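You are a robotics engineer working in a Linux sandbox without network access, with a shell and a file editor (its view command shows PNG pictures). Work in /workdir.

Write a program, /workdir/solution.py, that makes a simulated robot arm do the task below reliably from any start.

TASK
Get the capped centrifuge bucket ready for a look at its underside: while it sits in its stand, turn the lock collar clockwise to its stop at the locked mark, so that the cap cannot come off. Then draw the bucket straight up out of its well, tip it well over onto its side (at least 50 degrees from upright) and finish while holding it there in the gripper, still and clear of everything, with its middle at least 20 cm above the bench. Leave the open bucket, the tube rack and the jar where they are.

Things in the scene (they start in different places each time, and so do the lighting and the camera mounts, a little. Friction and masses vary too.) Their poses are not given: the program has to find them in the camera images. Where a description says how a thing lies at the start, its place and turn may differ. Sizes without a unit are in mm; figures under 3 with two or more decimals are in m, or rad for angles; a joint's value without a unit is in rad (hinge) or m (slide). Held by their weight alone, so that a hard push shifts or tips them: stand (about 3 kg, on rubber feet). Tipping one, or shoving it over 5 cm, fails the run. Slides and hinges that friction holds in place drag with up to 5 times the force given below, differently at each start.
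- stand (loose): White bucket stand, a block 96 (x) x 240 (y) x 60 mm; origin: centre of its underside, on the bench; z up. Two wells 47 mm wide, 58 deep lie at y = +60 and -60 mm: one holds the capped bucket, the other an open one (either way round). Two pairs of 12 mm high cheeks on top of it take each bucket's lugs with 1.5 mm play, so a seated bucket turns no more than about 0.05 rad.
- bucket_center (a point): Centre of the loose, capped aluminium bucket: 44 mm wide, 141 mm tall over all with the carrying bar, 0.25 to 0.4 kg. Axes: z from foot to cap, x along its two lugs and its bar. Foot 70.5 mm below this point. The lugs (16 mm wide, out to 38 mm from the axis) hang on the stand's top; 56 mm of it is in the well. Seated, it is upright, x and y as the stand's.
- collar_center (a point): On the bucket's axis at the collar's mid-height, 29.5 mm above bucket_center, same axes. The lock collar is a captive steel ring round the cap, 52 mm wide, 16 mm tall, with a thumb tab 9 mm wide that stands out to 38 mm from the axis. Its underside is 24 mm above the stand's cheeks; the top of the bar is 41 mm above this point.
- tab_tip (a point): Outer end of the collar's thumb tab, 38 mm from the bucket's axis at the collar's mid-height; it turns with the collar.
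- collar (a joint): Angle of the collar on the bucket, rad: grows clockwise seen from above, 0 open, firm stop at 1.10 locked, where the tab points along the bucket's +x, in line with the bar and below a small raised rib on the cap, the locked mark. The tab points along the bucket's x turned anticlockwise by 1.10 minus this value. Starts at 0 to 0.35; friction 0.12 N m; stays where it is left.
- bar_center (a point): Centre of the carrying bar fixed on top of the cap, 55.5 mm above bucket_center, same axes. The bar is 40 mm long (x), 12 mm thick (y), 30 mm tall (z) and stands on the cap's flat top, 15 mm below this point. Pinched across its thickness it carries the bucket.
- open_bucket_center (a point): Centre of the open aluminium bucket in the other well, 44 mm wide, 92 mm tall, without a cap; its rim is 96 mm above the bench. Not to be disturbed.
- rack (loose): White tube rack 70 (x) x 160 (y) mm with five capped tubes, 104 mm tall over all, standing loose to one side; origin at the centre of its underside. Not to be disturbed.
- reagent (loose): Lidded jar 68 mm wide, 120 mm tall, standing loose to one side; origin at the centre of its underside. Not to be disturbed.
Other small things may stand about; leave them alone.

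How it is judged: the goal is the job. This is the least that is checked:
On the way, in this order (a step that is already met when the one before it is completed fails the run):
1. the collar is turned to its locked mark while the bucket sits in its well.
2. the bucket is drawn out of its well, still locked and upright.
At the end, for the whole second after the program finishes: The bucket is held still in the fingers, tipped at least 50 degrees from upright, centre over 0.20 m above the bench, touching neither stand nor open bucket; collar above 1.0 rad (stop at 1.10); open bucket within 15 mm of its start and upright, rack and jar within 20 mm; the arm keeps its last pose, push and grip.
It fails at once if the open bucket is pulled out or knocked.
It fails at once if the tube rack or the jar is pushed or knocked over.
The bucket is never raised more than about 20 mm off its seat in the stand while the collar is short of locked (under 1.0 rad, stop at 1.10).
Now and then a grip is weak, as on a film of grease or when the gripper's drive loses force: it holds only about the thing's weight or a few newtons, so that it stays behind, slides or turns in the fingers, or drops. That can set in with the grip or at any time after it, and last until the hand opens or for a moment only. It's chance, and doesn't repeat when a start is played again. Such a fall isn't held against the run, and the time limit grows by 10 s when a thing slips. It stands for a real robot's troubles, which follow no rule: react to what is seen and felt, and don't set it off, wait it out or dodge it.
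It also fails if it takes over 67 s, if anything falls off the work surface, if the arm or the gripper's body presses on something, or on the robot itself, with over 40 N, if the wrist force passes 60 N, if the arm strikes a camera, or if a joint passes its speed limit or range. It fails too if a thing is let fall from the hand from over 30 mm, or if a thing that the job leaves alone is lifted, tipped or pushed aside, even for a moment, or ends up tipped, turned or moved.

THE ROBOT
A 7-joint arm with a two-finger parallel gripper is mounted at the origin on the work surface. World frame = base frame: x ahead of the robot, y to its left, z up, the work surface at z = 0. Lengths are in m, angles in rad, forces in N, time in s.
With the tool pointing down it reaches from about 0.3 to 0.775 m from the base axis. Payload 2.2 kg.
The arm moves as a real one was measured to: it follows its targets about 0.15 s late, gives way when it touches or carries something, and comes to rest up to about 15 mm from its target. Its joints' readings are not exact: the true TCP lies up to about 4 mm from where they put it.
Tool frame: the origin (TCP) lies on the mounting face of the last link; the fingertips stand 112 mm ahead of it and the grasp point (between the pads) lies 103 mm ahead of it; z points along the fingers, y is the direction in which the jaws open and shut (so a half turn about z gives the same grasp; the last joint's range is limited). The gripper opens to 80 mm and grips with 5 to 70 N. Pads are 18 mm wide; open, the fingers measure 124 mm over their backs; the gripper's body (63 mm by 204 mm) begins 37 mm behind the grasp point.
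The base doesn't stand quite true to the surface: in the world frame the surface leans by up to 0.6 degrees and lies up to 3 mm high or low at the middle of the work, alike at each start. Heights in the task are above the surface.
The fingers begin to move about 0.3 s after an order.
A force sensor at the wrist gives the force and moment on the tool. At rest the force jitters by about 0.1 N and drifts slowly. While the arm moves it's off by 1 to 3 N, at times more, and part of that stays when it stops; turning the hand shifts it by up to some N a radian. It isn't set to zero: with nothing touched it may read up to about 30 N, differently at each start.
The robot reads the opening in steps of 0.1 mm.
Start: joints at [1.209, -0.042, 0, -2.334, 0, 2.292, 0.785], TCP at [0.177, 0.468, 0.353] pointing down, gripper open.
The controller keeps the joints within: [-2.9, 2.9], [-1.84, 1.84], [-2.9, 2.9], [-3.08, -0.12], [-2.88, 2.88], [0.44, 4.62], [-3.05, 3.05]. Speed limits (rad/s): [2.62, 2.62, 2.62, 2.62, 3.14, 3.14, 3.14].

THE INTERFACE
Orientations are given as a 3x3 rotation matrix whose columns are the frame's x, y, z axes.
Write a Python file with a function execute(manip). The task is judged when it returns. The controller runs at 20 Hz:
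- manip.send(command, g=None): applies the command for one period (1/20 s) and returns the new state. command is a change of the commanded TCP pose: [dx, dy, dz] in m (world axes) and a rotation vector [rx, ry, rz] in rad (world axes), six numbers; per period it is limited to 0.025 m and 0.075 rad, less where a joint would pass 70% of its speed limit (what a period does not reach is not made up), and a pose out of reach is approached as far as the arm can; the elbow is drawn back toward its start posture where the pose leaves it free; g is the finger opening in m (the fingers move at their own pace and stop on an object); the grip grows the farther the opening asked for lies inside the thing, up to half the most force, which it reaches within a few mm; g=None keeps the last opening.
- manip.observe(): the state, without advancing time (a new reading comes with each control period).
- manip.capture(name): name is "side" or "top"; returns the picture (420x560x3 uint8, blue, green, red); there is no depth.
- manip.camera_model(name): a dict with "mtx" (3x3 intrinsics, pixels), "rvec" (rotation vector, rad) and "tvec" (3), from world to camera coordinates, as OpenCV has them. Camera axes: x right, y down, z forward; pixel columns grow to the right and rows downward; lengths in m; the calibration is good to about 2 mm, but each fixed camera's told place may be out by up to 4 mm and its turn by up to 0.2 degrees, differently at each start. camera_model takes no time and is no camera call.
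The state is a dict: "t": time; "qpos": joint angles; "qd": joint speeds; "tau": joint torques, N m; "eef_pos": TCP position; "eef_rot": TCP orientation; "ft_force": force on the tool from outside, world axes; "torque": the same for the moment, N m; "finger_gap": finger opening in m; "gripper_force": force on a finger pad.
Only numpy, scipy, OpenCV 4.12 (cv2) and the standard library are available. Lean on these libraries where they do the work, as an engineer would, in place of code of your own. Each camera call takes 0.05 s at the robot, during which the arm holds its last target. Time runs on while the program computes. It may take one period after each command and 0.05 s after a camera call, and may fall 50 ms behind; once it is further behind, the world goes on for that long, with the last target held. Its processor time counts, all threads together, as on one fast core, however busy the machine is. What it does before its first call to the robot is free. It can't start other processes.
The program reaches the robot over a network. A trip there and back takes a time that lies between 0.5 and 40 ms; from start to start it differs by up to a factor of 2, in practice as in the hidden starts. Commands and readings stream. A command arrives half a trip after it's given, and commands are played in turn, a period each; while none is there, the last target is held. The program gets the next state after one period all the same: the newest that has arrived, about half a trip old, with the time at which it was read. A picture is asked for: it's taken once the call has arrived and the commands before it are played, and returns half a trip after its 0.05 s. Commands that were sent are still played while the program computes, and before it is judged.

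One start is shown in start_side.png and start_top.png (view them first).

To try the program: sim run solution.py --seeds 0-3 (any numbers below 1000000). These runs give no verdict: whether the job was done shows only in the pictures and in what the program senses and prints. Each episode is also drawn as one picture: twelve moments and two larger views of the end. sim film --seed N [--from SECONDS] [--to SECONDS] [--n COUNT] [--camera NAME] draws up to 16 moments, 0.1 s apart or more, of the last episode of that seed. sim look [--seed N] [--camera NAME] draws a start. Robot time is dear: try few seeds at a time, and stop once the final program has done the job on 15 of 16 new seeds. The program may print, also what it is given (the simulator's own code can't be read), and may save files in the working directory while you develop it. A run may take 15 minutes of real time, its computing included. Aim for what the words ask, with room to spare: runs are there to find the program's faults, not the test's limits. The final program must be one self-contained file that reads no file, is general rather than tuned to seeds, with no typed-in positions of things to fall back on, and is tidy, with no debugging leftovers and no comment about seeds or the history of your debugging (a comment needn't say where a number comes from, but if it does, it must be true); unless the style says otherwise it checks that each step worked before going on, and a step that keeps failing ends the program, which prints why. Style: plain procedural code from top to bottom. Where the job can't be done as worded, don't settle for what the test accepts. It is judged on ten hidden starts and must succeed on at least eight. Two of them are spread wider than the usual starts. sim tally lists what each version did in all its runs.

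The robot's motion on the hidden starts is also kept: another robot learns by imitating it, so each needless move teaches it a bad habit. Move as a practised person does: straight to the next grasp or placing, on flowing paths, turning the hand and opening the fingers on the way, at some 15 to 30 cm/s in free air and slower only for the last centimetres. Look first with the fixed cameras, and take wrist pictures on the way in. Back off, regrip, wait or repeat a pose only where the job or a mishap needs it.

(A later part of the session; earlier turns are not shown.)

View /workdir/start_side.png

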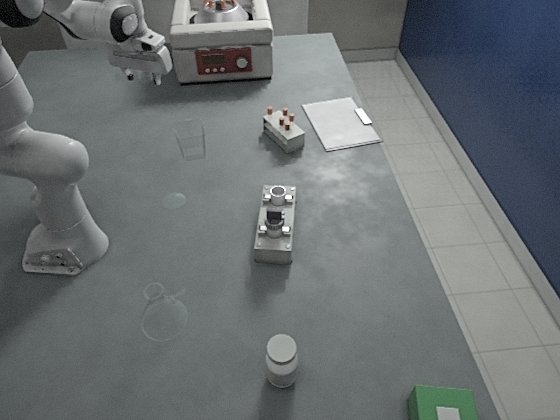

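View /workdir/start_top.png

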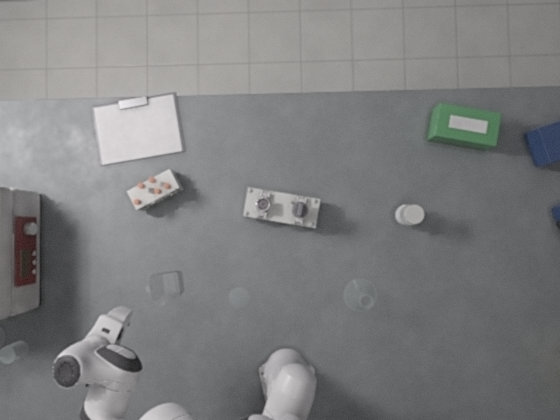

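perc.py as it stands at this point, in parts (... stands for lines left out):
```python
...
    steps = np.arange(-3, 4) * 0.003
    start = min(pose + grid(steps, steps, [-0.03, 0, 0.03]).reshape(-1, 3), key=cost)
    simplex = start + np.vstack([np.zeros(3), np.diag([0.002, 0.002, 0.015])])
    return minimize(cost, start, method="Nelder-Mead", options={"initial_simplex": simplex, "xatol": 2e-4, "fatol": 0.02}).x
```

```bash
cd /workdir; cat > solution.py <<'E'
"""Lock the capped centrifuge bucket, draw it out of its stand and hold it tipped."""
from collections import deque
from types import SimpleNamespace

import cv2
import numpy as np
from scipy.interpolate import BSpline
from scipy.ndimage import map_coordinates
from scipy.optimize import minimize
from scipy.spatial.transform import Rotation

# The scene. Heights are above the bench, with the bucket seated.
STAND_HALF = np.array([0.048, 0.120])
STAND_TOP = 0.060
WELL_Y = 0.060
COLLAR_WIDTH = 0.052
BAR_WIDTH = 0.012
TAB_RANGE = (0.75, 1.10)

# The robot.
PERIOD = 0.05
LAG_STEPS = 4
GRASP_DEPTH = 0.103
OPEN = 0.080
UP = np.array([0.0, 0.0, 1.0])

# The job.
COLLAR_GRIP_Z = 0.113  # pads on the collar, palm just above the bar
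BAR_GRIP_Z = 0.131
HOLD_Z = 0.265
TIP_ANGLE = np.radians(70)
STOP_TORQUE = 0.78  # the collar's friction alone is at most 0.6 N m
TRIES = 4


def fail(reason):
    raise RuntimeError(reason)


# ---------------------------------------------------------------- geometry

def rot_z(angle):
    return Rotation.from_rotvec(angle * UP).as_matrix()


def pointing_down(yaw):
    return Rotation.from_euler("xz", [np.pi, yaw])


def grid(xs, ys, zs):
    return np.stack(np.meshgrid(xs, ys, zs, indexing="ij"), axis=-1).squeeze()


def on_stand(pose, points):
    """World positions of points given in the frame of a stand at (x, y, yaw)."""
    return np.asarray(points) @ rot_z(pose[2]).T + [pose[0], pose[1], 0.0]


def ease(share):
    share = np.clip(share, 0.0, 1.0)
    return share * share * (3 - 2 * share)


# ------------------------------------------------------------------ vision

def look(manip, name):
    """A picture together with its camera's projection matrix."""
    colour = np.float32(manip.capture(name))
    model = manip.camera_model(name)
    rot = Rotation.from_rotvec(np.ravel(model["rvec"])).as_matrix()
    return SimpleNamespace(grey=cv2.cvtColor(colour, cv2.COLOR_BGR2GRAY),
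                           matrix=model["mtx"] @ np.c_[rot, np.ravel(model["tvec"])])


def project(view, points):
    rays = points @ view.matrix[:, :3].T + view.matrix[:, 3]
    return rays[..., :2] / rays[..., 2:]


def sample(view, points):
    """The brightness seen at world points."""
    pixels = project(view, points)
    return map_coordinates(view.grey, [pixels[..., 1], pixels[..., 0]], order=1, mode="nearest")


def match_stand(top):
    """Rough stand pose: the best match to a white oblong with two dark discs."""
    cell, half = 0.005, 28
    ground = grid(np.arange(0.12, 0.96, cell), np.arange(-0.6, 0.6, cell), STAND_TOP)
    plan = np.log(sample(top, ground) + 1)
    span = np.arange(-half, half + 1) * cell
    matches = []
    for yaw in np.radians(np.arange(-90, 90, 5)):
        x, y, _ = np.abs(np.moveaxis(grid(span, span, 0) @ rot_z(yaw), -1, 0))
        outside = np.maximum(x - STAND_HALF[0], y - STAND_HALF[1])
        white = (outside < 0) & (np.hypot(x, y - WELL_Y) > 0.023)
        scores = cv2.matchTemplate(plan, np.float32(white), cv2.TM_CCOEFF_NORMED,
                                   mask=np.float32(outside < 0.014))
        _, score, _, (col, row) = cv2.minMaxLoc(np.nan_to_num(scores, posinf=0, neginf=0))
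        matches.append((score, *ground[row + half, col + half, :2], yaw))
    score, *pose = max(matches)
    if score < 0.35:
        fail("the stand is not to be seen")
    return np.array(pose)


def fit_outline(view, pose):
    """Refine a stand pose on the edges of its top face."""
    corners = np.array([[1, 1], [-1, 1], [-1, -1], [1, -1], [1, 1]]) * STAND_HALF
    corners = np.c_[corners, np.full(5, STAND_TOP)]
    edges = np.linspace(corners[:-1], corners[1:], 34, axis=1)[:, 2:-2]
    across = 0.002 * np.array([[0, 1, 0], [-1, 0, 0], [0, -1, 0], [1, 0, 0]])[:, None]
    pairs = np.array([edges - across, edges + across])

    def cost(trial):
        inner, outer = sample(view, on_stand(trial, pairs))
        return -np.sqrt(np.abs((inner - outer).reshape(4, 3, -1).mean(axis=2)) + 2).sum()

    shifts = np.arange(-4, 5) * 0.003
    start = min(pose + grid(shifts, shifts, [-0.03, 0, 0.03]).reshape(-1, 3), key=cost)
    simplex = start + np.vstack([np.zeros(3), np.diag([0.002, 0.002, 0.015])])
    return minimize(cost, start, method="Nelder-Mead",
                    options={"initial_simplex": simplex, "xatol": 2e-4, "fatol": 0.02}).x


def find_stand(top, side):
    """The stand's pose and the y, in its frame, of the well with the dark cap and bar."""
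    from_top = fit_outline(top, match_stand(top))
    from_side = fit_outline(side, from_top)
    if np.linalg.norm((from_top - from_side)[:2]) > 0.025:
        fail("the cameras disagree about the stand")

    def brightness(y):
        bar_face = grid(np.linspace(-0.015, 0.015, 7), y, np.linspace(0.120, 0.138, 5))
        cap_rim = [rot_z(a) @ [0.020, 0, 0.112] + [0, y, 0] for a in np.arange(0, 2 * np.pi, 0.2)]
        return (sample(side, on_stand(from_side, bar_face)).mean()
                * sample(top, on_stand(from_top, cap_rim)).mean())

    return (from_top + from_side) / 2, min((WELL_Y, -WELL_Y), key=brightness)


# ------------------------------------------------------------------ motion

def take_reading(arm, state):
    arm.rot = Rotation.from_matrix(state["eef_rot"])
    arm.point = state["eef_pos"] + arm.rot.apply(GRASP_DEPTH * UP)
    arm.gap = state["finger_gap"]
    arm.pinch = state["gripper_force"]
    arm.wrenches.append(np.r_[state["ft_force"], state["torque"]])
    arm.load = arm.wrenches[-1] - arm.zero


def connect(manip):
    """The arm's record: readings, goal and last command, all for the grasp point."""
    arm = SimpleNamespace(manip=manip, wrenches=deque(maxlen=4), zero=np.zeros(6),
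                          trim=np.zeros(6), error=np.zeros(6))
    take_reading(arm, manip.observe())
    arm.goal, arm.goal_rot = arm.point, arm.rot
    arm.sent, arm.sent_rot = arm.point, arm.rot
    arm.past_goals = deque([(arm.point, arm.rot)], maxlen=LAG_STEPS + 1)
    tare(arm)
    return arm


def tare(arm):
    arm.zero = np.mean(arm.wrenches, axis=0)
    arm.load = np.zeros(6)


def step(arm, gap=None, servo=True):
    """Command the goal for one period. The servo trims out the arm's tracking error."""
    arm.past_goals.append((arm.goal, arm.goal_rot))
    if servo:
        due, due_rot = arm.past_goals[0]
        error = np.r_[due - arm.point, (due_rot * arm.rot.inv()).as_rotvec()]
        limit = np.repeat([0.02, 0.06], 3)
        arm.error = np.clip(error, -limit / 2, limit / 2)
        arm.trim = np.clip(arm.trim + 0.1 * arm.error, -limit, limit)
    offset = arm.trim + 0.4 * arm.error
    point = arm.goal + offset[:3]
    rot = Rotation.from_rotvec(offset[3:]) * arm.goal_rot
    shift = point - arm.sent - GRASP_DEPTH * (rot.apply(UP) - arm.sent_rot.apply(UP))
    turn = (rot * arm.sent_rot.inv()).as_rotvec()
    arm.sent, arm.sent_rot = point, rot
    take_reading(arm, arm.manip.send(np.r_[shift, turn], gap))


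def side_give(arm):
    """The small level shift that yields to a sideways push on the hand."""
    push = arm.load[:3] * [1, 1, 0]
    size = np.linalg.norm(push)
    return push / max(size, 1.0) * np.clip((size - 3.0) * 1e-4, 0.0, 0.001)


def plan(arm, points, rot, speed=0.28, turn_span=(0.0, 0.8), slow_start=0.0, slow_end=0.0):
    """Goal poses, one a period, along a path that rounds off the points' corners.

    The hand turns to rot over turn_span, given as shares of the path's length.
    The first slow_start and the last slow_end metres are taken gently.
    """
    corners = np.vstack([arm.goal, *points])
    degree = min(2, len(corners) - 1)
    knots = np.pad(np.linspace(0, 1, len(corners) - degree + 1), degree, mode="edge")
    path = BSpline(knots, corners, degree)(ease(np.linspace(0, 1, 200)))
    along = np.r_[0, np.cumsum(np.linalg.norm(np.diff(path, axis=0), axis=1) + 1e-7)]
    left = along[-1] - along
    turn = (rot * arm.goal_rot.inv()).as_rotvec()
    first, last = np.multiply(turn_span, along[-1])
    shares = ease((along - first) / (last - first))

    accel, gentle, turn_rate = 0.5, 0.07, 1.1
    free = np.maximum(np.minimum(along - slow_start, left - slow_end), 0)
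    speeds = np.sqrt(np.minimum(2 * accel * np.minimum(along, left), gentle**2 + accel * free))
    speeds = np.minimum(speeds, speed)
    spans = np.maximum(2 * np.diff(along) / (speeds[1:] + speeds[:-1]),
                       np.diff(shares) * np.linalg.norm(turn) / turn_rate)
    times = np.r_[0, np.cumsum(spans)]
    ticks = np.arange(PERIOD, times[-1] + PERIOD, PERIOD)
    goals = np.column_stack([np.interp(ticks, times, axis) for axis in path.T])
    rots = Rotation.from_rotvec(np.outer(np.interp(ticks, times, shares), turn)) * arm.goal_rot
    return zip(goals, rots)


def reach(arm, poses, gap):
    """Follow a path to a grasp and settle there; stop short if the hand lands on something."""
    poses = list(poses)
    end = poses[-1][0]
    for count, (arm.goal, arm.goal_rot) in enumerate(poses + poses[-1:] * 20):
        step(arm, gap)
        miss = np.linalg.norm(arm.point - end)
        if miss > 0.05:
            tare(arm)
        if arm.load[2] > 4.0:
            arm.goal = np.r_[arm.goal[:2], arm.point[2] + 0.002]
            return
        if count >= len(poses) and miss < 0.002:
            return


def grip(arm, width):
    """Close on a thing, letting it centre the hand. True if it is firmly between the pads."""
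    gap = width + 0.014
    gaps = deque(maxlen=3)
    for _ in range(40):
        gap = gap - 0.0015 if gap > width - 0.002 else 0.0
        arm.goal = arm.goal + side_give(arm)
        step(arm, gap, servo=False)
        gaps.append(arm.gap)
        if arm.pinch > 25 and len(gaps) == 3 and np.ptp(gaps) < 0.0003:
            return abs(arm.gap - width) < 0.005
    return False


def release(arm, gap):
    for _ in range(30):
        step(arm, gap, servo=False)
        if arm.gap > gap - 0.008:
            return
    fail("the fingers do not open")


# ----------------------------------------------------------------- the job

def turn_to_stop(arm, free_turn, most_turn):
    """Turn the gripped collar clockwise, briskly over free_turn and then gently.

    Returns whether the stop was felt and how far the hand turned.
    """
    start_goal, start_rot = arm.goal_rot, arm.rot
    asked = rate = 0.0
    while asked < most_turn and arm.load[5] < STOP_TORQUE:
        rate = min(rate + 0.2, 1.0, 0.2 + 4 * max(free_turn - asked, 0.0))
        asked += rate * PERIOD
        arm.goal = arm.goal + side_give(arm)
        arm.goal_rot = Rotation.from_rotvec(-asked * UP) * start_goal
        step(arm, servo=False)
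    stopped = arm.load[5] >= STOP_TORQUE
    turned = (start_rot * arm.rot.inv()).as_rotvec()[2]

    # Take back the command's lead, which would otherwise twist the stand.
    while asked > turned:
        asked = max(asked - 0.07, turned)
        arm.goal_rot = Rotation.from_rotvec(-asked * UP) * start_goal
        step(arm, 0.068, servo=False)
    return stopped, turned


def lock_collar(arm, well, yaw):
    """Grip the collar with the tab between the fingers and turn it to its stop."""
    target = well + COLLAR_GRIP_Z * UP
    path = [target + 0.14 * UP, target + 0.05 * UP, target]
    reach(arm, plan(arm, path, pointing_down(yaw + np.mean(TAB_RANGE)), slow_end=0.025), OPEN)
    if np.linalg.norm(arm.point - target) > 0.008:
        fail("the fingers do not get down round the collar")

    free_turn, most_turn, total = TAB_RANGE[0], TAB_RANGE[1] + 0.3, 0.0
    for _ in range(TRIES):
        stopped, turned = False, 0.0
        if grip(arm, COLLAR_WIDTH):
            stopped, turned = turn_to_stop(arm, free_turn, most_turn)
        release(arm, 0.068)
        total += turned
        if stopped and total > TAB_RANGE[0] - 0.15:
            return
        if turned > 0.5:
            # The fingers slid round, so the stop may now come at any angle.
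            free_turn, most_turn = 0.0, 1.0
            reach(arm, plan(arm, [arm.goal], pointing_down(yaw + 0.45), turn_span=(0, 1)), OPEN)
    fail("the collar does not reach its stop")


def execute(manip):
    try:
        top, side = look(manip, "top"), look(manip, "side")
        stand, well_y = find_stand(top, side)
        arm = connect(manip)
        yaw = stand[2]
        lock_collar(arm, on_stand(stand, [0, well_y, 0]), yaw)
        upright = pointing_down(yaw - 0.03)
        reach(arm, plan(arm, [np.r_[arm.point[:2], BAR_GRIP_Z]], upright), None)
        tare(arm)
        if not grip(arm, BAR_WIDTH):
            fail("bar")
        hold = min((on_stand(stand, [x, 0.05, HOLD_Z]) for x in (-0.13, 0.13)), key=lambda p: abs(np.hypot(*p[:2]) - 0.53))
        tipped = upright * Rotation.from_rotvec([-TIP_ANGLE, 0, 0])
        give = np.zeros(3)
        for goal, arm.goal_rot in plan(arm, [arm.goal + 0.03 * UP, np.r_[arm.goal[:2], HOLD_Z], hold], tipped, turn_span=(0.38, 1), slow_start=0.05):
            if arm.point[2] < BAR_GRIP_Z + 0.06:
                give += side_give(arm)
            arm.goal = goal + give
            step(arm)
        for _ in range(30):
            step(arm, servo=False)
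    except RuntimeError as reason:
        print("Stopped:", reason)
E
cat > harness.txt <<'E'


import pickle as _pk, sys as _sys
_exec=execute
def execute(manip):
    L=[];P=[];E=[]
    class M:
        def observe(s): return manip.observe()
        def camera_model(s,n): return manip.camera_model(n)
        def capture(s,n):
            im=manip.capture(n);P.append((n,manip.observe()['t'],im,manip.camera_model(n)));return im
        def send(s,c,g=None):
            f=_sys._getframe(1);a=f.f_locals['arm'];ph=f.f_back.f_code.co_name
            g=_fault(a,ph,g,manip.observe()['t'])
            st=manip.send(c,g)
            L.append((ph,st,a.goal.copy(),a.goal_rot.as_matrix(),a.zero.copy(),np.array(c),g));return st
    G=globals()
    def wrap(n):
        f=G[n]
        def w(*a,**k):
            r=f(*a,**k);E.append((n,r));print('%.1f'%manip.observe()['t'],n,r);return r
        G[n]=w
    np.set_printoptions(precision=3,suppress=True,linewidth=200,legacy='1.25')
    for n in ('find_stand','grip','turn_to_stop','draw_and_tip','find_bucket','carry','lift_lying'):
        if n in G: wrap(n)
    m=M()
    try:_exec(m)
    finally:
        m.capture('top');m.capture('side')
        _pk.dump((L,P,E),open('data/r_%04d.pkl'%(abs(P[0][3]['tvec'][1])*1e7%1e4),'wb'));print('log r_%04d'%(abs(P[0][3]['tvec'][1])*1e7%1e4))
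def _fault(a,ph,g,t): return g
E
cat > show.py <<'E'
import pickle,sys,numpy as np
from scipy.spatial.transform import Rotation as Ro
np.set_printoptions(precision=2,suppress=True,linewidth=220)
L,P,E=pickle.load(open('data/r_%s.pkl'%sys.argv[1],'rb'));a,b,k=map(float,sys.argv[2:5])
f=lambda v,p:' '.join(p%x for x in v)
for ph,s,g,R,z,c,gg in L[::int(k)]:
    if a<=s['t']<=b:
        p=s['eef_pos']+.103*s['eef_rot'][:,2]
        print('%.2f'%s['t'],ph[:6],f(p*1e3,'%.1f'),'|e',f((p-g)*1e3,'%.1f'),'|r',f(Ro.from_matrix(s['eef_rot']@R.T).as_rotvec()*1e3,'%d'),'|F',f(s['ft_force']-z[:3],'%.1f'),'|T',f(s['torque']-z[3:],'%.2f'),'|%.1f %.0f'%(s['finger_gap']*1e3,s['gripper_force']))
E
cat solution.py harness.txt > dev.py; sim run dev.py --seeds 0-1
```

```text
seed 0: ran (16.81 s, 0.19 s of it while the program computed)
  peaks (forces smoothed over 0.04 s; joint_speed as a share of its limit): {'wrist_N': 8.65, 'joint_speed': 0.37}
  printed:
    0.3 find_stand (array([ 0.547,  0.06 , -0.483]), 0.06)
    5.6 grip True
    8.9 turn_to_stop (True, 1.1165273297976959)
    11.2 grip True
    log r_3783
seed 1: ran (15.74 s, 0.21 s of it while the program computed)
  peaks (forces smoothed over 0.04 s; joint_speed as a share of its limit): {'wrist_N': 5.49, 'joint_speed': 0.47}
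  printed:
    0.3 find_stand (array([0.615, 0.129, 0.447]), 0.06)
    4.6 grip True
    7.7 turn_to_stop (True, 1.0635556454951562)
    10.2 grip True
    log r_4421
seed 0 drawn, picture: /workdir/pics/film_19_0.png
seed 1 drawn, picture: /workdir/pics/film_19_1.png
2 run
```

View /workdir/pics/film_19_0.png

```bash
cd /workdir; python3 show.py 3783 2 20 2; echo; python3 show.py 4421 2 20 4
```

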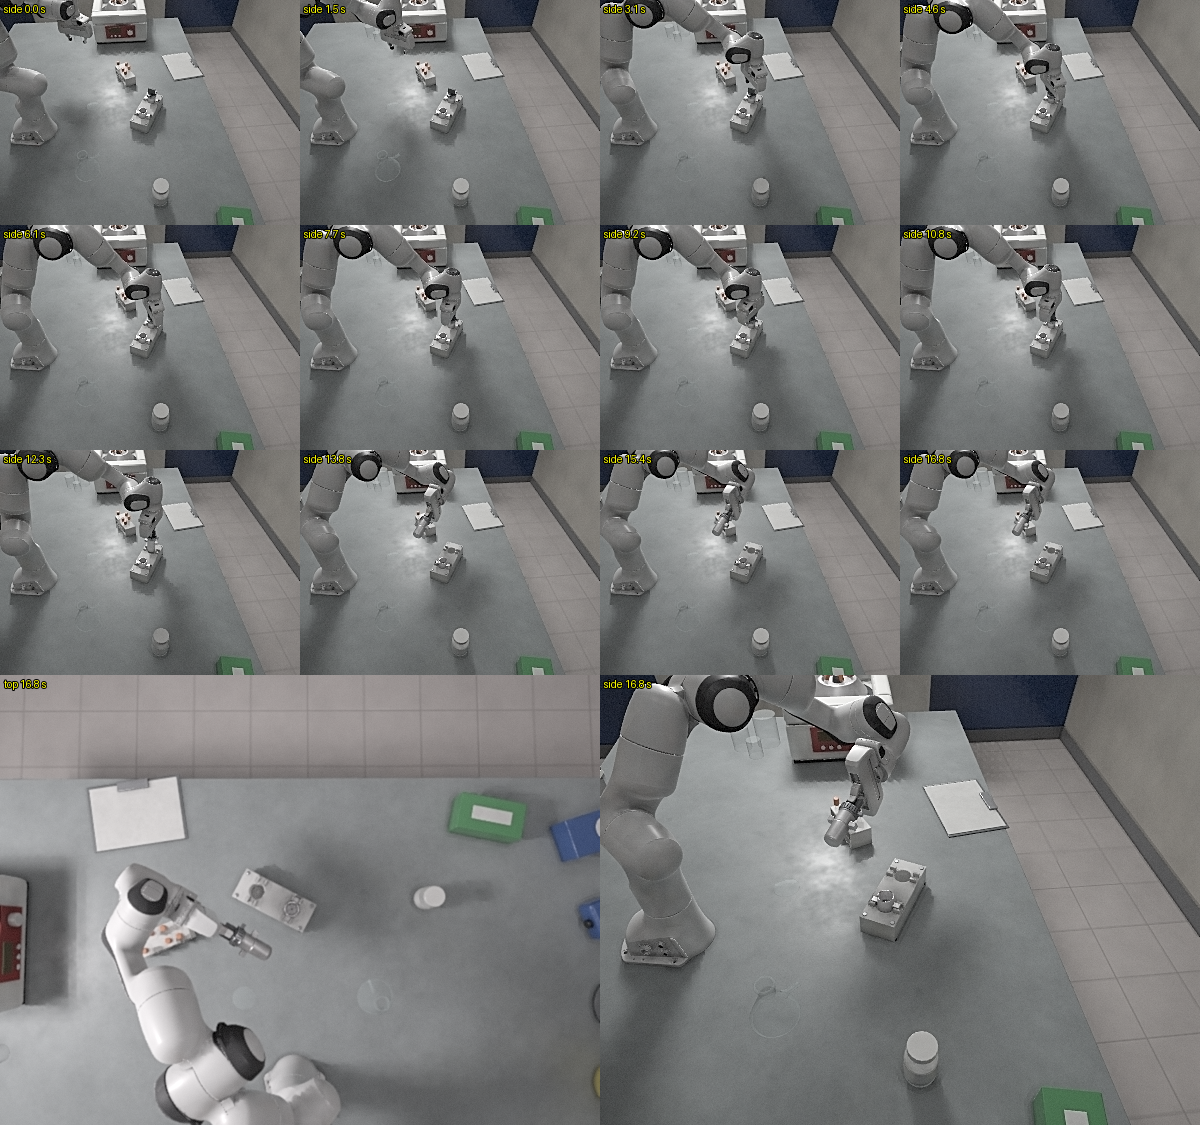

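```text
2.08 reach 422.5 238.6 248.3 |e -37.1 23.1 6.1 |r 7 -12 113 |F -0.2 -0.3 0.1 |T 0.00 -0.02 -0.00 |80.0 0
2.18 reach 445.5 220.6 246.7 |e -34.9 23.6 6.5 |r 0 -16 99 |F -0.4 0.0 -0.4 |T -0.01 -0.03 -0.00 |80.0 0
2.28 reach 467.5 203.5 243.6 |e -33.7 25.1 6.0 |r -3 -17 77 |F 1.3 0.5 0.1 |T 0.02 -0.01 0.00 |80.0 0
2.38 reach 488.6 186.6 239.9 |e -33.3 26.7 5.7 |r -4 -16 44 |F -0.3 -1.3 -0.8 |T 0.01 0.01 0.00 |80.0 0
2.48 reach 509.7 169.0 236.4 |e -32.1 26.7 6.6 |r -5 -18 5 |F -0.5 -0.8 -0.1 |T -0.01 0.01 -0.00 |80.0 0
2.58 reach 530.8 150.8 233.1 |e -28.5 24.2 9.4 |r -4 -22 -23 |F 0.6 -0.1 0.7 |T -0.02 -0.01 -0.01 |80.0 0
2.68 reach 551.1 132.7 228.9 |e -22.2 18.6 15.9 |r -2 -25 -35 |F 0.8 -0.4 -0.3 |T -0.05 -0.03 0.00 |80.0 0
2.78 reach 568.5 116.3 222.0 |e -6.1 3.3 28.1 |r -3 -23 -34 |F 1.3 -0.5 -0.2 |T -0.05 -0.04 0.01 |80.0 0
2.88 reach 579.2 106.1 208.9 |e 4.6 -6.9 31.8 |r -5 -10 -30 |F 0.6 -2.1 1.4 |T -0.13 -0.12 0.00 |80.0 0
2.98 reach 578.8 106.9 188.1 |e 4.2 -6.1 25.5 |r -9 19 -22 |F -1.2 -0.1 -0.8 |T 0.07 0.09 -0.00 |80.0 0
3.08 reach 576.5 113.3 167.4 |e 1.9 0.3 16.6 |r -12 34 -13 |F -0.7 2.5 -1.2 |T 0.15 0.07 -0.00 |80.0 0
3.18 reach 577.5 118.3 151.3 |e 2.9 5.3 9.9 |r -13 31 -7 |F -0.8 1.4 -1.5 |T 0.17 0.01 0.01 |80.0 0
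3.28 reach 579.5 117.4 140.7 |e 4.9 4.4 6.5 |r -12 21 -5 |F -0.5 1.3 -1.1 |T 0.14 0.01 0.01 |80.0 0
3.38 reach 580.4 112.6 134.5 |e 5.8 -0.4 7.3 |r -9 14 -6 |F -0.4 0.5 -0.9 |T 0.05 -0.01 0.00 |80.0 0
3.48 reach 579.4 109.2 130.5 |e 4.8 -3.8 10.3 |r -4 11 -7 |F -0.5 0.3 -0.2 |T -0.01 0.02 0.00 |80.0 0
3.58 reach 577.0 110.1 125.9 |e 2.4 -2.9 11.6 |r 0 10 -5 |F -0.5 0.0 0.1 |T 0.01 0.04 -0.00 |80.0 0
3.68 reach 574.8 113.7 119.4 |e 0.2 0.7 6.4 |r 2 8 0 |F -0.8 0.9 0.0 |T 0.07 0.07 0.01 |80.0 0
3.78 reach 574.1 116.1 112.4 |e -0.5 3.1 -0.6 |r 2 6 4 |F -0.6 0.9 -0.2 |T 0.12 0.04 0.01 |80.0 0
3.88 reach 575.7 115.9 111.0 |e 1.1 2.9 -2.0 |r 4 0 3 |F -0.9 1.4 1.7 |T 0.10 0.09 0.03 |80.0 0
3.98 reach 576.4 113.9 110.9 |e 1.8 0.9 -2.1 |r 6 0 -1 |F -1.6 1.4 3.7 |T 0.14 0.15 0.00 |80.0 0
4.08 reach 576.7 112.9 111.0 |e 2.1 -0.1 -2.0 |r 8 0 -3 |F -1.4 1.3 3.2 |T 0.13 0.14 0.01 |80.0 0
4.18 reach 576.7 113.4 111.0 |e 2.1 0.4 -2.0 |r 11 0 -3 |F 0.1 0.6 2.3 |T 0.01 -0.10 0.01 |80.0 0
4.28 reach 576.7 113.9 111.0 |e 2.1 0.9 -2.0 |r 11 -1 -1 |F 0.3 0.7 2.2 |T 0.01 -0.11 0.01 |80.0 0
4.38 reach 576.7 114.0 111.0 |e 2.1 1.1 -2.0 |r 10 -1 3 |F -0.2 0.7 1.8 |T 0.02 -0.08 0.01 |80.0 0
4.48 reach 576.7 113.9 111.0 |e 2.1 0.9 -2.0 |r 8 -1 7 |F -0.6 1.1 1.8 |T 0.06 0.01 0.01 |80.0 0
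4.58 reach 576.7 113.8 111.0 |e 2.1 0.8 -2.0 |r 7 -1 11 |F -0.5 1.1 1.6 |T 0.08 0.03 0.00 |80.0 0
4.68 reach 576.7 113.8 111.0 |e 2.1 0.8 -2.0 |r 7 0 13 |F -1.1 1.0 1.6 |T 0.09 0.06 0.01 |80.0 0
4.78 grip 576.7 113.7 111.0 |e 2.1 0.7 -2.0 |r 6 0 13 |F -0.9 1.1 0.8 |T 0.10 0.07 0.00 |80.0 0
4.88 grip 576.6 113.7 111.0 |e 2.0 0.7 -2.0 |r 5 0 11 |F -0.7 1.1 0.9 |T 0.09 0.03 0.01 |80.0 0
4.98 grip 576.6 113.6 111.0 |e 2.0 0.6 -2.0 |r 4 0 11 |F -0.7 1.2 0.8 |T 0.09 0.05 0.01 |80.0 0
5.08 grip 576.6 113.6 111.0 |e 2.0 0.6 -2.0 |r 5 0 10 |F -0.7 1.1 0.9 |T 0.09 0.05 0.01 |76.6 0
5.18 grip 576.6 113.6 111.0 |e 2.0 0.6 -2.0 |r 5 0 10 |F -0.6 1.2 0.8 |T 0.08 0.04 0.00 |67.6 0
5.28 grip 576.6 113.6 111.0 |e 2.0 0.6 -2.0 |r 5 0 10 |F -0.6 1.0 0.8 |T 0.09 0.04 0.01 |59.6 0
5.38 grip 576.6 113.6 111.0 |e 2.0 0.6 -2.0 |r 5 0 10 |F -0.5 1.1 1.0 |T 0.09 0.04 0.01 |55.9 0
5.48 grip 576.6 113.5 111.0 |e 2.0 0.5 -2.0 |r 5 0 10 |F 0.5 0.6 0.8 |T -0.03 -0.22 0.02 |52.8 0
5.58 grip 576.7 113.2 111.0 |e 2.1 0.3 -2.0 |r 5 0 10 |F -0.5 0.7 0.9 |T 0.03 0.02 0.01 |51.3 35
5.68 turn_t 576.7 113.2 111.0 |e 2.1 0.3 -2.0 |r 5 0 20 |F -0.3 0.8 0.9 |T 0.06 -0.02 0.01 |51.3 35
5.78 turn_t 576.6 113.2 111.1 |e 2.0 0.3 -1.9 |r 5 0 69 |F -0.4 0.7 0.8 |T 0.06 -0.03 0.05 |51.3 35
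5.88 turn_t 576.7 113.2 111.1 |e 2.1 0.2 -1.9 |r 5 0 144 |F -0.4 0.4 1.2 |T 0.02 0.01 0.05 |51.3 35
5.98 turn_t 576.7 113.2 111.1 |e 2.1 0.2 -1.9 |r 5 0 201 |F -0.5 0.2 1.1 |T -0.12 0.04 0.37 |51.3 35
6.08 turn_t 576.7 113.2 111.1 |e 2.1 0.2 -1.9 |r 5 0 231 |F -0.3 0.3 0.4 |T -0.09 0.02 0.36 |51.3 35
6.18 turn_t 576.7 113.1 111.1 |e 2.1 0.1 -1.9 |r 5 0 244 |F -0.5 0.3 0.6 |T 0.13 0.05 0.35 |51.3 35
6.28 turn_t 576.7 113.0 111.2 |e 2.1 0.1 -1.8 |r 2 0 250 |F 0.6 0.4 -2.7 |T 0.27 -0.26 0.35 |51.3 35
6.38 turn_t 576.5 113.1 111.3 |e 1.9 0.1 -1.7 |r -1 0 244 |F 2.4 0.3 -4.2 |T 0.40 -0.49 0.36 |51.3 35
6.48 turn_t 576.4 113.3 111.4 |e 1.8 0.3 -1.6 |r -4 -1 205 |F 2.2 -0.1 -4.4 |T 0.39 -0.54 0.34 |51.3 35
6.58 turn_t 576.4 113.3 111.4 |e 1.8 0.3 -1.6 |r -5 -1 158 |F 2.6 -0.5 -4.4 |T 0.39 -0.56 0.34 |51.3 35
6.68 turn_t 576.4 113.3 111.4 |e 1.8 0.3 -1.6 |r -6 -2 119 |F 3.4 -0.5 -4.2 |T 0.41 -0.57 0.33 |51.3 35
6.78 turn_t 576.4 113.3 111.4 |e 1.7 0.3 -1.6 |r -6 -2 96 |F 2.4 -0.7 -4.4 |T 0.43 -0.54 0.33 |51.3 35
6.88 turn_t 576.4 113.3 111.4 |e 1.7 0.3 -1.6 |r -6 -2 86 |F 2.8 -0.7 -4.1 |T 0.39 -0.56 0.33 |51.3 35
6.98 turn_t 576.4 113.3 111.4 |e 1.7 0.3 -1.6 |r -6 -2 82 |F 2.7 -0.9 -4.2 |T 0.37 -0.56 0.35 |51.3 35
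7.08 turn_t 576.4 113.3 111.4 |e 1.7 0.3 -1.6 |r -6 -2 80 |F 2.9 -1.1 -4.4 |T 0.35 -0.57 0.34 |51.3 35
7.18 turn_t 576.4 113.3 111.4 |e 1.7 0.3 -1.6 |r -6 -2 79 |F 2.6 -1.0 -4.2 |T 0.33 -0.57 0.34 |51.3 35
7.28 turn_t 576.4 113.3 111.4 |e 1.7 0.3 -1.6 |r -6 -2 78 |F 3.0 -1.4 -4.4 |T 0.31 -0.57 0.34 |51.3 35
7.38 turn_t 576.4 113.3 111.4 |e 1.6 0.4 -1.6 |r -6 -2 78 |F 2.8 -1.8 -4.3 |T 0.29 -0.57 0.34 |51.3 35
7.48 turn_t 576.4 113.3 111.4 |e 1.6 0.4 -1.6 |r -6 -2 77 |F 2.9 -1.6 -4.4 |T 0.27 -0.58 0.34 |51.3 35
7.58 turn_t 576.4 113.3 111.4 |e 1.5 0.4 -1.6 |r -6 -2 77 |F 3.1 -1.8 -4.5 |T 0.26 -0.57 0.34 |51.3 35
7.68 turn_t 576.4 113.3 111.4 |e 1.5 0.5 -1.6 |r -6 -2 76 |F 2.4 -2.0 -4.2 |T 0.24 -0.57 0.34 |51.3 35
7.78 turn_t 576.4 113.3 111.4 |e 1.4 0.5 -1.6 |r -6 -2 76 |F 2.8 -1.9 -4.6 |T 0.24 -0.57 0.35 |51.3 35
7.88 turn_t 576.4 113.3 111.4 |e 1.4 0.5 -1.6 |r -6 -2 75 |F 2.6 -2.2 -4.0 |T 0.26 -0.57 0.34 |51.3 35
7.98 turn_t 576.4 113.2 111.4 |e 1.4 0.5 -1.6 |r -6 -2 75 |F 2.3 -2.3 -4.4 |T 0.27 -0.55 0.34 |51.3 35
8.08 turn_t 576.4 113.2 111.4 |e 1.3 0.5 -1.6 |r -6 -2 75 |F 2.6 -1.8 -4.2 |T 0.31 -0.53 0.35 |51.3 35
8.18 turn_t 576.4 113.2 111.4 |e 1.3 0.5 -1.6 |r -6 -2 74 |F 2.3 -2.0 -4.2 |T 0.33 -0.53 0.35 |51.3 35
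8.28 turn_t 576.4 113.2 111.4 |e 1.3 0.5 -1.6 |r -6 -2 74 |F 2.2 -2.1 -4.2 |T 0.32 -0.51 0.35 |51.3 35
8.38 turn_t 576.4 113.2 111.4 |e 1.3 0.6 -1.6 |r -5 -2 73 |F 1.8 -2.2 -3.2 |T 0.30 -0.48 0.35 |51.3 35
8.48 turn_t 576.4 113.2 111.3 |e 1.2 0.5 -1.7 |r -5 -1 73 |F 1.8 -2.4 -2.3 |T 0.29 -0.44 0.34 |51.3 35
8.58 turn_t 576.4 113.2 111.3 |e 1.2 0.5 -1.7 |r -4 -1 73 |F 1.7 -2.3 -2.0 |T 0.27 -0.43 0.35 |51.3 35
8.68 turn_t 576.3 113.1 111.3 |e 1.2 0.5 -1.7 |r -4 -1 72 |F 1.8 -2.7 -1.9 |T 0.27 -0.47 0.35 |51.3 35
8.78 turn_t 576.3 113.1 111.2 |e 1.1 0.6 -1.8 |r -3 -1 77 |F 2.1 -2.7 -0.9 |T 0.22 -0.46 0.77 |51.3 35
8.88 turn_t 576.3 113.1 111.2 |e 1.1 0.6 -1.8 |r -3 -1 7 |F 1.6 -3.0 -0.2 |T 0.18 -0.45 1.07 |51.3 35
8.98 releas 576.3 113.1 111.2 |e 1.1 0.6 -1.8 |r -4 -1 2 |F 1.8 -3.7 0.6 |T 0.11 -0.51 1.02 |51.3 35
9.08 releas 576.3 113.2 111.1 |e 1.1 0.7 -1.9 |r -5 -1 9 |F 1.6 -3.2 0.3 |T 0.17 -0.49 0.54 |51.3 35
9.18 releas 576.3 113.1 111.1 |e 1.1 0.6 -1.9 |r -3 -1 10 |F 0.9 -2.1 1.0 |T 0.44 -0.26 0.42 |51.8 7
9.28 releas 576.4 112.5 111.0 |e 1.2 0.0 -2.0 |r -2 0 9 |F -0.3 -4.0 -0.2 |T -0.06 0.09 0.03 |59.1 0
9.38 reach 576.5 111.8 110.9 |e 1.2 -0.6 -2.7 |r 0 0 6 |F -0.2 -3.6 1.0 |T -0.01 0.09 0.02 |66.5 0
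9.48 reach 576.4 112.0 110.9 |e 0.8 -0.3 -7.7 |r 0 0 -46 |F 0.0 -4.2 0.5 |T -0.10 0.04 0.03 |67.8 0
9.58 reach 576.5 112.6 111.4 |e 0.4 0.4 -14.4 |r 1 0 -144 |F -0.3 -4.2 -0.7 |T -0.07 0.10 0.01 |67.9 0
9.68 reach 577.5 113.8 114.8 |e 1.1 1.7 -15.7 |r 0 -6 -112 |F -0.0 -3.8 -0.8 |T -0.03 0.13 0.00 |67.9 0
9.78 reach 580.1 114.5 122.3 |e 3.7 2.4 -8.7 |r 2 -18 -58 |F -0.0 -3.2 -0.4 |T -0.02 0.08 0.03 |67.9 0
9.88 reach 581.4 113.3 130.4 |e 5.0 1.3 -0.6 |r 4 -23 -26 |F -0.2 -3.7 0.1 |T -0.05 0.08 0.03 |67.9 0
9.98 reach 580.5 111.8 135.1 |e 4.1 -0.2 4.1 |r 4 -17 -10 |F -0.4 -3.3 0.2 |T -0.08 0.09 0.02 |67.9 0
10.08 reach 578.6 111.6 134.9 |e 2.2 -0.5 3.9 |r 3 -9 -1 |F 0.4 -3.0 -0.2 |T -0.05 0.08 0.02 |67.9 0
10.18 reach 575.9 112.3 132.9 |e -0.5 0.3 1.9 |r 1 -4 2 |F -0.2 -3.0 -0.6 |T -0.05 0.10 0.01 |67.9 0
10.28 grip 574.4 112.9 131.7 |e -2.0 0.8 0.7 |r 1 -1 3 |F -0.3 -0.1 -0.2 |T 0.02 0.02 -0.00 |67.9 0
10.38 grip 574.4 112.7 131.6 |e -2.0 0.7 0.6 |r 1 -1 4 |F -0.3 -0.3 0.0 |T 0.01 -0.01 -0.00 |67.9 0
10.48 grip 574.5 112.3 131.6 |e -2.0 0.3 0.6 |r 0 -1 4 |F 0.0 -0.2 0.3 |T 0.01 -0.02 -0.00 |67.9 0
10.58 grip 574.5 112.2 131.6 |e -1.9 0.1 0.6 |r 1 -1 4 |F -0.2 -0.2 0.2 |T 0.01 -0.01 -0.00 |64.6 0
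10.68 grip 574.5 112.2 131.6 |e -2.0 0.2 0.6 |r 1 -1 4 |F -0.1 -0.1 0.1 |T 0.01 -0.01 0.00 |55.5 0
10.78 grip 574.5 112.3 131.6 |e -2.0 0.3 0.6 |r 1 -1 5 |F -0.3 -0.3 0.2 |T 0.01 -0.01 -0.01 |45.7 0
10.88 grip 574.4 112.3 131.5 |e -2.0 0.3 0.5 |r 1 -1 5 |F -0.2 -0.1 0.5 |T 0.02 -0.02 0.00 |35.7 0
10.98 grip 574.4 112.3 131.5 |e -2.0 0.2 0.5 |r 1 -1 6 |F -0.0 -0.1 0.2 |T 0.01 -0.01 -0.00 |25.7 0
11.08 grip 574.4 112.3 131.5 |e -2.0 0.2 0.5 |r 1 -1 6 |F -0.1 -0.3 -0.0 |T 0.01 -0.01 0.01 |15.7 0
11.18 grip 574.4 112.9 131.5 |e -2.1 0.8 0.5 |r 1 -1 8 |F 1.5 0.2 -0.8 |T 0.05 -0.42 0.16 |11.9 35
11.28 execut 574.4 112.9 131.5 |e -2.1 0.8 -0.1 |r 1 -1 9 |F 1.3 0.3 -0.6 |T 0.17 -0.36 0.14 |11.9 35
11.38 execut 574.4 113.0 131.5 |e -2.2 0.9 -5.1 |r 0 -1 10 |F 1.5 0.8 -0.9 |T 0.31 -0.50 0.24 |11.9 35
11.48 execut 574.5 113.0 131.7 |e -2.0 0.9 -11.9 |r 1 -1 10 |F 0.5 1.2 -3.7 |T 0.33 -0.23 0.24 |11.9 35
11.58 execut 574.9 113.0 132.0 |e -1.6 0.9 -18.6 |r 1 -2 10 |F -0.6 0.7 -5.9 |T 0.23 0.05 0.27 |11.9 35
11.68 execut 575.9 112.6 134.8 |e -0.6 0.5 -22.8 |r 1 -2 10 |F -0.8 -0.3 -5.9 |T 0.05 0.13 0.26 |11.9 35
11.78 execut 577.4 111.8 143.3 |e 0.9 -0.2 -21.3 |r 0 -2 9 |F -0.5 -1.0 -5.4 |T -0.07 0.18 0.16 |11.9 35
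11.88 execut 578.7 111.5 156.5 |e 2.2 -0.6 -15.1 |r 2 -3 8 |F -0.9 -1.1 -3.9 |T -0.11 0.17 -0.00 |11.9 35
11.98 execut 578.2 111.2 169.3 |e 1.7 -0.8 -9.3 |r 3 -3 7 |F 0.1 -0.5 -2.8 |T -0.04 -0.01 -0.01 |11.9 35
12.08 execut 577.2 111.7 178.8 |e 0.7 -0.4 -7.4 |r 5 -3 8 |F -0.0 -0.1 -2.7 |T -0.01 -0.01 0.00 |11.9 35
12.18 execut 576.2 112.2 183.9 |e -0.4 0.2 -12.2 |r 5 -1 9 |F -0.2 0.0 -3.2 |T -0.00 0.01 -0.01 |11.9 35
12.28 execut 575.5 112.3 187.5 |e -1.0 0.2 -21.0 |r 4 0 11 |F -0.6 -0.1 -4.5 |T -0.02 0.03 -0.00 |11.9 35
12.38 execut 576.3 112.3 194.7 |e 1.1 -0.4 -28.5 |r 4 0 11 |F -0.7 0.2 -5.1 |T -0.01 0.02 -0.00 |11.9 35
12.48 execut 578.1 112.6 208.5 |e 11.0 -3.6 -29.4 |r 55 -29 10 |F -0.3 0.5 -4.4 |T -0.01 -0.07 -0.01 |11.9 35
12.58 execut 577.0 113.1 227.5 |e 20.8 -7.8 -19.3 |r 142 -77 9 |F 1.3 -0.7 -3.8 |T -0.02 -0.33 -0.01 |11.9 35
12.68 execut 566.7 115.6 246.1 |e 19.8 -9.2 -5.6 |r 191 -95 8 |F 0.4 -2.4 -2.4 |T -0.02 -0.31 0.02 |11.9 35
12.78 execut 550.2 123.1 258.2 |e 11.8 -5.4 3.2 |r 208 -94 7 |F -1.2 -0.6 -1.5 |T 0.30 -0.28 0.03 |11.9 35
12.88 execut 533.4 131.8 262.1 |e 3.1 -0.2 4.8 |r 207 -91 6 |F -1.8 1.0 -2.5 |T 0.71 -0.29 -0.00 |11.9 35
12.98 execut 521.9 136.1 261.5 |e -0.4 0.7 2.2 |r 203 -90 7 |F -1.7 0.4 -3.0 |T 1.00 -0.40 -0.02 |11.9 35
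13.08 execut 517.3 135.3 259.3 |e 3.0 -3.6 -1.5 |r 200 -91 6 |F -0.1 0.0 -3.5 |T 1.16 -0.68 0.06 |11.9 35
13.18 execut 514.8 133.8 257.9 |e 8.9 -8.7 -4.2 |r 200 -88 2 |F -0.0 -0.8 -3.9 |T 1.30 -0.91 0.16 |11.9 35
13.28 execut 510.4 135.6 258.2 |e 13.4 -10.7 -4.9 |r 200 -83 -2 |F 0.2 -1.4 -4.7 |T 1.50 -1.06 0.22 |11.9 35
13.38 execut 502.7 141.4 259.9 |e 15.9 -9.4 -4.1 |r 197 -79 -4 |F 0.5 -0.9 -4.5 |T 1.76 -1.14 0.20 |11.9 35
13.48 execut 492.3 148.5 261.8 |e 17.6 -7.5 -2.9 |r 184 -73 -3 |F -1.0 0.2 -3.8 |T 1.98 -1.16 0.16 |11.9 35
13.58 execut 480.9 154.2 262.9 |e 16.5 -6.2 -2.0 |r 130 -46 0 |F -0.5 -0.3 -3.9 |T 2.10 -1.19 0.16 |11.9 35
13.68 execut 470.2 158.6 262.3 |e 12.9 -4.9 -2.7 |r 55 -8 0 |F -0.5 -0.4 -4.2 |T 2.22 -1.20 0.13 |11.9 35
13.78 execut 462.0 162.4 260.7 |e 7.1 -2.1 -4.3 |r -1 19 0 |F -1.3 -0.7 -4.5 |T 2.35 -1.26 0.13 |11.9 35
13.88 execut 457.3 165.0 261.4 |e 2.4 0.5 -3.6 |r -28 28 0 |F -1.9 -0.8 -5.5 |T 2.43 -1.27 0.06 |11.9 35
13.98 execut 457.2 165.8 264.3 |e 2.4 1.3 -0.7 |r -34 22 0 |F -1.1 -0.5 -3.6 |T 2.39 -1.28 0.17 |11.9 35
14.08 execut 458.3 164.5 267.0 |e 3.5 -0.0 2.0 |r -35 15 -2 |F -0.8 -0.9 -3.3 |T 2.32 -1.25 0.22 |11.9 35
14.18 execut 459.0 163.0 268.3 |e 4.2 -1.5 3.3 |r -38 11 -5 |F -0.6 -1.2 -3.6 |T 2.30 -1.26 0.23 |11.9 35
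14.28 execut 459.3 162.6 268.9 |e 4.4 -1.9 3.9 |r -41 9 -5 |F -0.8 -1.2 -4.2 |T 2.35 -1.27 0.21 |11.9 35
14.38 execut 459.2 163.0 269.6 |e 4.4 -1.5 4.6 |r -44 6 -4 |F -0.8 -1.3 -4.3 |T 2.36 -1.26 0.21 |11.9 35
14.48 execut 459.1 163.4 270.2 |e 4.3 -1.1 5.2 |r -47 4 -3 |F -0.8 -0.9 -3.9 |T 2.34 -1.25 0.20 |11.9 35
14.58 execut 459.0 163.6 270.7 |e 4.1 -0.9 5.7 |r -49 2 -4 |F -0.7 -0.9 -4.2 |T 2.34 -1.25 0.20 |11.9 35
14.68 execut 458.8 163.6 271.2 |e 4.0 -0.9 6.2 |r -50 0 -5 |F -0.8 -0.9 -4.2 |T 2.35 -1.27 0.20 |11.9 35
14.78 execut 458.7 163.5 271.5 |e 3.8 -1.0 6.5 |r -51 0 -7 |F -0.8 -1.0 -4.0 |T 2.35 -1.26 0.21 |11.9 35
14.88 execut 458.5 163.5 271.9 |e 3.7 -1.0 6.9 |r -52 -1 -9 |F -0.9 -1.3 -4.1 |T 2.34 -1.26 0.21 |11.9 35
14.98 execut 458.3 163.6 272.2 |e 3.5 -0.9 7.2 |r -53 -2 -10 |F -0.9 -1.0 -4.1 |T 2.35 -1.27 0.21 |11.9 35
15.08 execut 458.1 163.7 272.6 |e 3.3 -0.8 7.6 |r -54 -4 -11 |F -1.0 -0.8 -3.9 |T 2.34 -1.27 0.21 |11.9 35
15.18 execut 457.9 163.8 272.9 |e 3.1 -0.7 7.9 |r -55 -5 -12 |F -0.9 -0.9 -3.9 |T 2.34 -1.27 0.20 |11.9 35
15.28 execut 457.8 163.8 273.2 |e 2.9 -0.7 8.2 |r -56 -6 -13 |F -0.7 -1.0 -3.9 |T 2.33 -1.26 0.21 |11.9 35

2.19 reach 476.2 257.9 241.6 |e -35.2 21.3 3.9 |r -2 -17 -10 |F 0.9 0.6 -0.5 |T -0.00 0.01 -0.00 |80.0 0
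2.39 reach 522.5 228.3 236.8 |e -33.2 22.2 7.3 |r 3 -25 -2 |F -0.3 -0.3 0.9 |T 0.00 -0.01 -0.01 |80.0 0
2.59 reach 564.7 197.3 228.3 |e -23.7 13.8 18.0 |r -1 -19 3 |F 0.3 0.3 -0.0 |T -0.03 -0.02 0.00 |80.0 0
2.79 reach 591.0 179.3 203.2 |e 2.3 -3.9 28.4 |r -7 3 5 |F 0.5 -0.6 0.3 |T -0.04 -0.09 0.00 |80.0 0
2.99 reach 588.7 186.9 162.8 |e -0.0 3.6 13.5 |r -14 34 13 |F -1.2 1.0 -1.5 |T 0.13 0.07 -0.01 |80.0 0
3.19 reach 592.8 186.4 142.1 |e 4.1 3.1 8.9 |r -12 17 9 |F 0.1 0.7 -1.1 |T 0.09 0.02 0.00 |80.0 0
3.39 reach 591.3 181.6 130.9 |e 2.6 -1.6 11.8 |r -4 12 0 |F -0.3 -0.2 -0.2 |T 0.00 0.04 -0.00 |80.0 0
3.59 reach 587.9 185.8 117.0 |e -0.8 2.6 4.0 |r 1 9 6 |F -0.8 1.0 -1.1 |T 0.09 0.09 0.00 |80.0 0
3.79 grip 590.0 184.4 111.3 |e 1.6 1.2 -1.9 |r 4 2 3 |F -0.3 0.9 0.3 |T 0.06 0.05 0.01 |80.0 0
3.99 grip 590.5 183.7 111.2 |e 2.1 0.5 -2.0 |r 10 2 0 |F -2.0 0.4 3.1 |T -0.01 0.27 -0.00 |80.0 0
4.19 grip 590.3 184.7 111.2 |e 1.9 1.5 -1.9 |r 15 3 0 |F -1.8 0.2 3.1 |T -0.04 0.27 -0.01 |65.9 0
4.39 grip 590.6 184.6 111.3 |e 2.2 1.4 -1.9 |r 18 3 2 |F 0.6 0.7 1.0 |T 0.04 -0.24 0.00 |55.3 1
4.59 grip 591.2 184.3 111.3 |e 2.8 1.1 -1.9 |r 19 1 5 |F -0.5 0.3 2.6 |T -0.04 0.08 -0.05 |51.3 35
4.79 turn_t 591.3 184.3 111.3 |e 2.9 1.1 -1.9 |r 20 1 68 |F -0.6 0.4 2.9 |T -0.06 0.07 -0.03 |51.3 35
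4.99 turn_t 591.5 183.7 111.3 |e 3.1 0.5 -1.9 |r 20 0 200 |F -0.4 -0.5 2.1 |T -0.01 -0.02 0.55 |51.3 35
5.19 turn_t 591.9 183.4 111.4 |e 3.5 0.2 -1.8 |r 20 -2 247 |F 1.5 0.1 -1.8 |T 0.03 -0.52 0.54 |51.3 35
5.39 turn_t 592.3 183.2 111.4 |e 3.9 0.0 -1.8 |r 14 -5 248 |F 1.0 0.1 -3.0 |T 0.09 -0.60 0.53 |51.3 35
5.59 turn_t 592.6 183.0 111.4 |e 4.2 -0.2 -1.8 |r 9 -6 166 |F 1.2 0.2 -2.6 |T 0.09 -0.63 0.51 |51.3 35
5.79 turn_t 592.7 182.8 111.4 |e 4.3 -0.4 -1.8 |r 9 -7 110 |F 0.8 -0.3 -2.7 |T 0.07 -0.65 0.50 |51.3 35
5.99 turn_t 592.8 182.7 111.3 |e 4.4 -0.5 -1.8 |r 9 -7 97 |F 0.1 -1.0 -2.4 |T -0.06 -0.66 0.51 |51.3 35
6.19 turn_t 592.9 182.7 111.3 |e 4.5 -0.5 -1.8 |r 9 -7 94 |F 0.6 -1.2 -2.5 |T -0.21 -0.68 0.51 |51.3 35
6.39 turn_t 592.9 182.5 111.3 |e 4.5 -0.7 -1.8 |r 9 -7 93 |F 0.3 -1.2 -2.3 |T -0.19 -0.68 0.51 |51.3 35
6.59 turn_t 593.0 182.4 111.3 |e 4.6 -0.8 -1.8 |r 9 -7 91 |F 0.5 -1.1 -2.5 |T -0.14 -0.68 0.50 |51.3 35
6.79 turn_t 593.1 182.3 111.3 |e 4.7 -0.9 -1.8 |r 9 -7 90 |F 0.4 -0.9 -2.7 |T -0.10 -0.67 0.50 |51.3 35
6.99 turn_t 593.1 182.2 111.3 |e 4.7 -1.0 -1.9 |r 9 -7 89 |F -0.0 -1.1 -1.6 |T -0.16 -0.61 0.50 |51.3 35
7.19 turn_t 593.2 182.0 111.2 |e 4.8 -1.2 -2.0 |r 11 -7 87 |F -1.8 -1.5 1.6 |T -0.26 -0.34 0.51 |51.3 35
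7.39 turn_t 593.2 181.9 111.2 |e 4.8 -1.3 -2.0 |r 12 -7 87 |F -2.3 -2.2 2.8 |T -0.34 -0.23 0.52 |51.3 35
7.59 turn_t 593.3 181.8 111.2 |e 4.9 -1.4 -2.0 |r 11 -7 87 |F -2.2 -1.9 2.5 |T -0.32 -0.26 0.68 |51.3 35
7.79 releas 593.3 181.9 111.2 |e 4.9 -1.3 -2.0 |r 8 -7 1 |F -2.3 -2.8 3.2 |T -0.47 -0.27 0.72 |51.3 35
7.99 releas 593.3 181.9 111.2 |e 4.9 -1.3 -2.0 |r 10 -6 9 |F -3.0 -0.6 3.4 |T 0.06 0.12 -0.05 |52.6 0
8.19 reach 592.8 183.6 111.4 |e 3.8 0.4 -4.2 |r 15 -5 3 |F -4.0 -1.1 3.4 |T -0.12 0.23 -0.03 |66.9 0
8.39 reach 592.4 186.2 112.6 |e -0.1 3.1 -16.7 |r 9 -8 -76 |F -3.5 -0.4 -0.9 |T 0.09 0.14 -0.05 |67.9 0
8.59 reach 596.0 186.6 126.2 |e 3.1 3.5 -4.8 |r 8 -23 -26 |F -3.2 0.4 -0.4 |T 0.13 0.09 -0.03 |67.9 0
8.79 reach 594.9 182.1 134.1 |e 2.0 -0.9 3.1 |r 7 -11 -2 |F -2.8 -0.5 0.2 |T 0.05 0.10 -0.03 |67.9 0
8.99 reach 592.6 184.7 132.4 |e -0.4 1.7 1.4 |r 6 -4 5 |F -3.1 0.1 -0.5 |T 0.13 0.11 -0.03 |67.9 0
9.19 grip 592.7 183.7 131.9 |e -0.3 0.7 0.9 |r 4 -4 6 |F 0.2 -0.2 0.4 |T -0.02 -0.01 -0.00 |67.9 0
9.39 grip 593.1 182.3 131.8 |e 0.1 -0.8 0.8 |r 3 -4 6 |F -0.1 -0.0 0.1 |T -0.03 -0.00 0.00 |67.9 0
9.59 grip 592.9 182.8 131.8 |e -0.0 -0.2 0.8 |r 3 -4 8 |F 0.1 -0.0 0.3 |T -0.02 -0.01 0.00 |58.7 0
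9.79 grip 592.9 182.6 131.7 |e -0.0 -0.4 0.7 |r 3 -3 9 |F 0.0 -0.2 0.3 |T -0.02 -0.01 0.00 |39.0 0
9.99 grip 592.9 182.6 131.7 |e -0.0 -0.4 0.7 |r 4 -3 10 |F -0.2 -0.2 0.1 |T -0.02 -0.01 -0.00 |19.0 0
10.19 grip 593.1 181.9 131.6 |e 0.2 -1.2 0.6 |r 2 -4 12 |F 1.1 -0.5 0.9 |T -0.16 -0.25 0.10 |11.9 35
10.39 execut 593.1 182.0 131.6 |e 0.2 -1.0 -8.5 |r 2 -4 13 |F 0.5 -1.6 0.2 |T -0.36 -0.15 0.09 |11.9 35
10.59 execut 593.8 182.3 133.6 |e 0.9 -0.7 -20.5 |r 1 -2 14 |F 0.6 -1.7 -4.9 |T -0.40 -0.15 0.07 |11.9 35
10.79 execut 595.6 183.8 151.9 |e 2.7 0.8 -16.2 |r 2 1 14 |F -0.2 -0.9 -3.9 |T -0.51 0.01 0.01 |11.9 35
10.99 execut 594.3 183.3 173.7 |e 1.3 0.3 -8.5 |r 3 0 9 |F 0.7 -1.5 -2.6 |T -0.33 -0.15 0.00 |11.9 35
11.19 execut 592.9 184.3 183.9 |e -0.0 1.3 -18.1 |r 4 1 6 |F -0.1 -0.2 -3.4 |T -0.09 -0.06 -0.00 |11.9 35
11.39 execut 593.5 184.8 203.3 |e 4.7 4.1 -27.5 |r 18 6 4 |F 0.4 -0.4 -4.9 |T -0.02 -0.03 -0.01 |11.9 35
11.59 execut 590.9 179.3 239.3 |e 22.2 9.7 -10.2 |r 165 77 5 |F 0.3 -0.5 -2.1 |T 0.10 -0.15 0.01 |11.9 35
11.79 execut 567.7 172.6 255.6 |e 15.5 12.2 -0.6 |r 184 108 -1 |F 0.9 0.7 -1.2 |T 0.47 0.09 0.01 |11.9 35
11.99 execut 541.3 165.3 251.8 |e 4.5 13.3 -8.3 |r 166 104 -3 |F -0.8 1.0 -3.0 |T 1.14 0.47 -0.04 |11.9 35
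12.19 execut 531.8 147.8 258.4 |e 11.0 4.8 -4.2 |r 167 97 -7 |F -0.7 1.8 -0.9 |T 1.33 0.43 0.05 |11.9 35
12.39 execut 514.5 139.5 261.6 |e 13.4 7.3 -2.7 |r 168 93 -11 |F 0.1 2.3 -1.8 |T 1.79 0.61 0.08 |11.9 35
12.59 execut 490.6 128.6 263.1 |e 9.3 7.5 -1.8 |r 76 46 -10 |F -1.5 4.2 -2.3 |T 2.00 0.80 -0.04 |11.9 35
12.79 execut 478.6 117.3 263.8 |e 2.9 -0.8 -1.2 |r -17 -2 -7 |F -2.2 2.7 -2.4 |T 2.07 0.83 -0.05 |11.9 35
12.99 execut 477.6 116.5 265.1 |e 1.8 -1.6 0.1 |r -23 -10 -4 |F -1.1 3.1 -2.2 |T 2.13 0.82 0.06 |11.9 35
13.19 execut 477.4 117.0 267.0 |e 1.6 -1.1 2.0 |r -20 -13 -3 |F -1.6 3.4 -2.3 |T 2.11 0.82 0.05 |11.9 35
13.39 execut 477.1 116.8 266.8 |e 1.3 -1.3 1.8 |r -21 -12 -3 |F -1.4 3.4 -2.3 |T 2.12 0.83 0.04 |11.9 35
13.59 execut 477.1 116.7 266.9 |e 1.3 -1.3 1.9 |r -21 -12 -3 |F -1.2 3.3 -2.1 |T 2.12 0.82 0.05 |11.9 35
13.79 execut 477.1 116.8 267.0 |e 1.3 -1.3 2.0 |r -22 -13 -3 |F -1.3 3.6 -2.4 |T 2.12 0.82 0.06 |11.9 35
13.99 execut 477.1 116.7 267.1 |e 1.3 -1.4 2.1 |r -22 -13 -3 |F -1.2 3.4 -2.3 |T 2.13 0.83 0.05 |11.9 35
14.19 execut 477.1 116.7 267.1 |e 1.3 -1.4 2.1 |r -23 -13 -3 |F -1.4 3.4 -2.1 |T 2.12 0.82 0.05 |11.9 35
```

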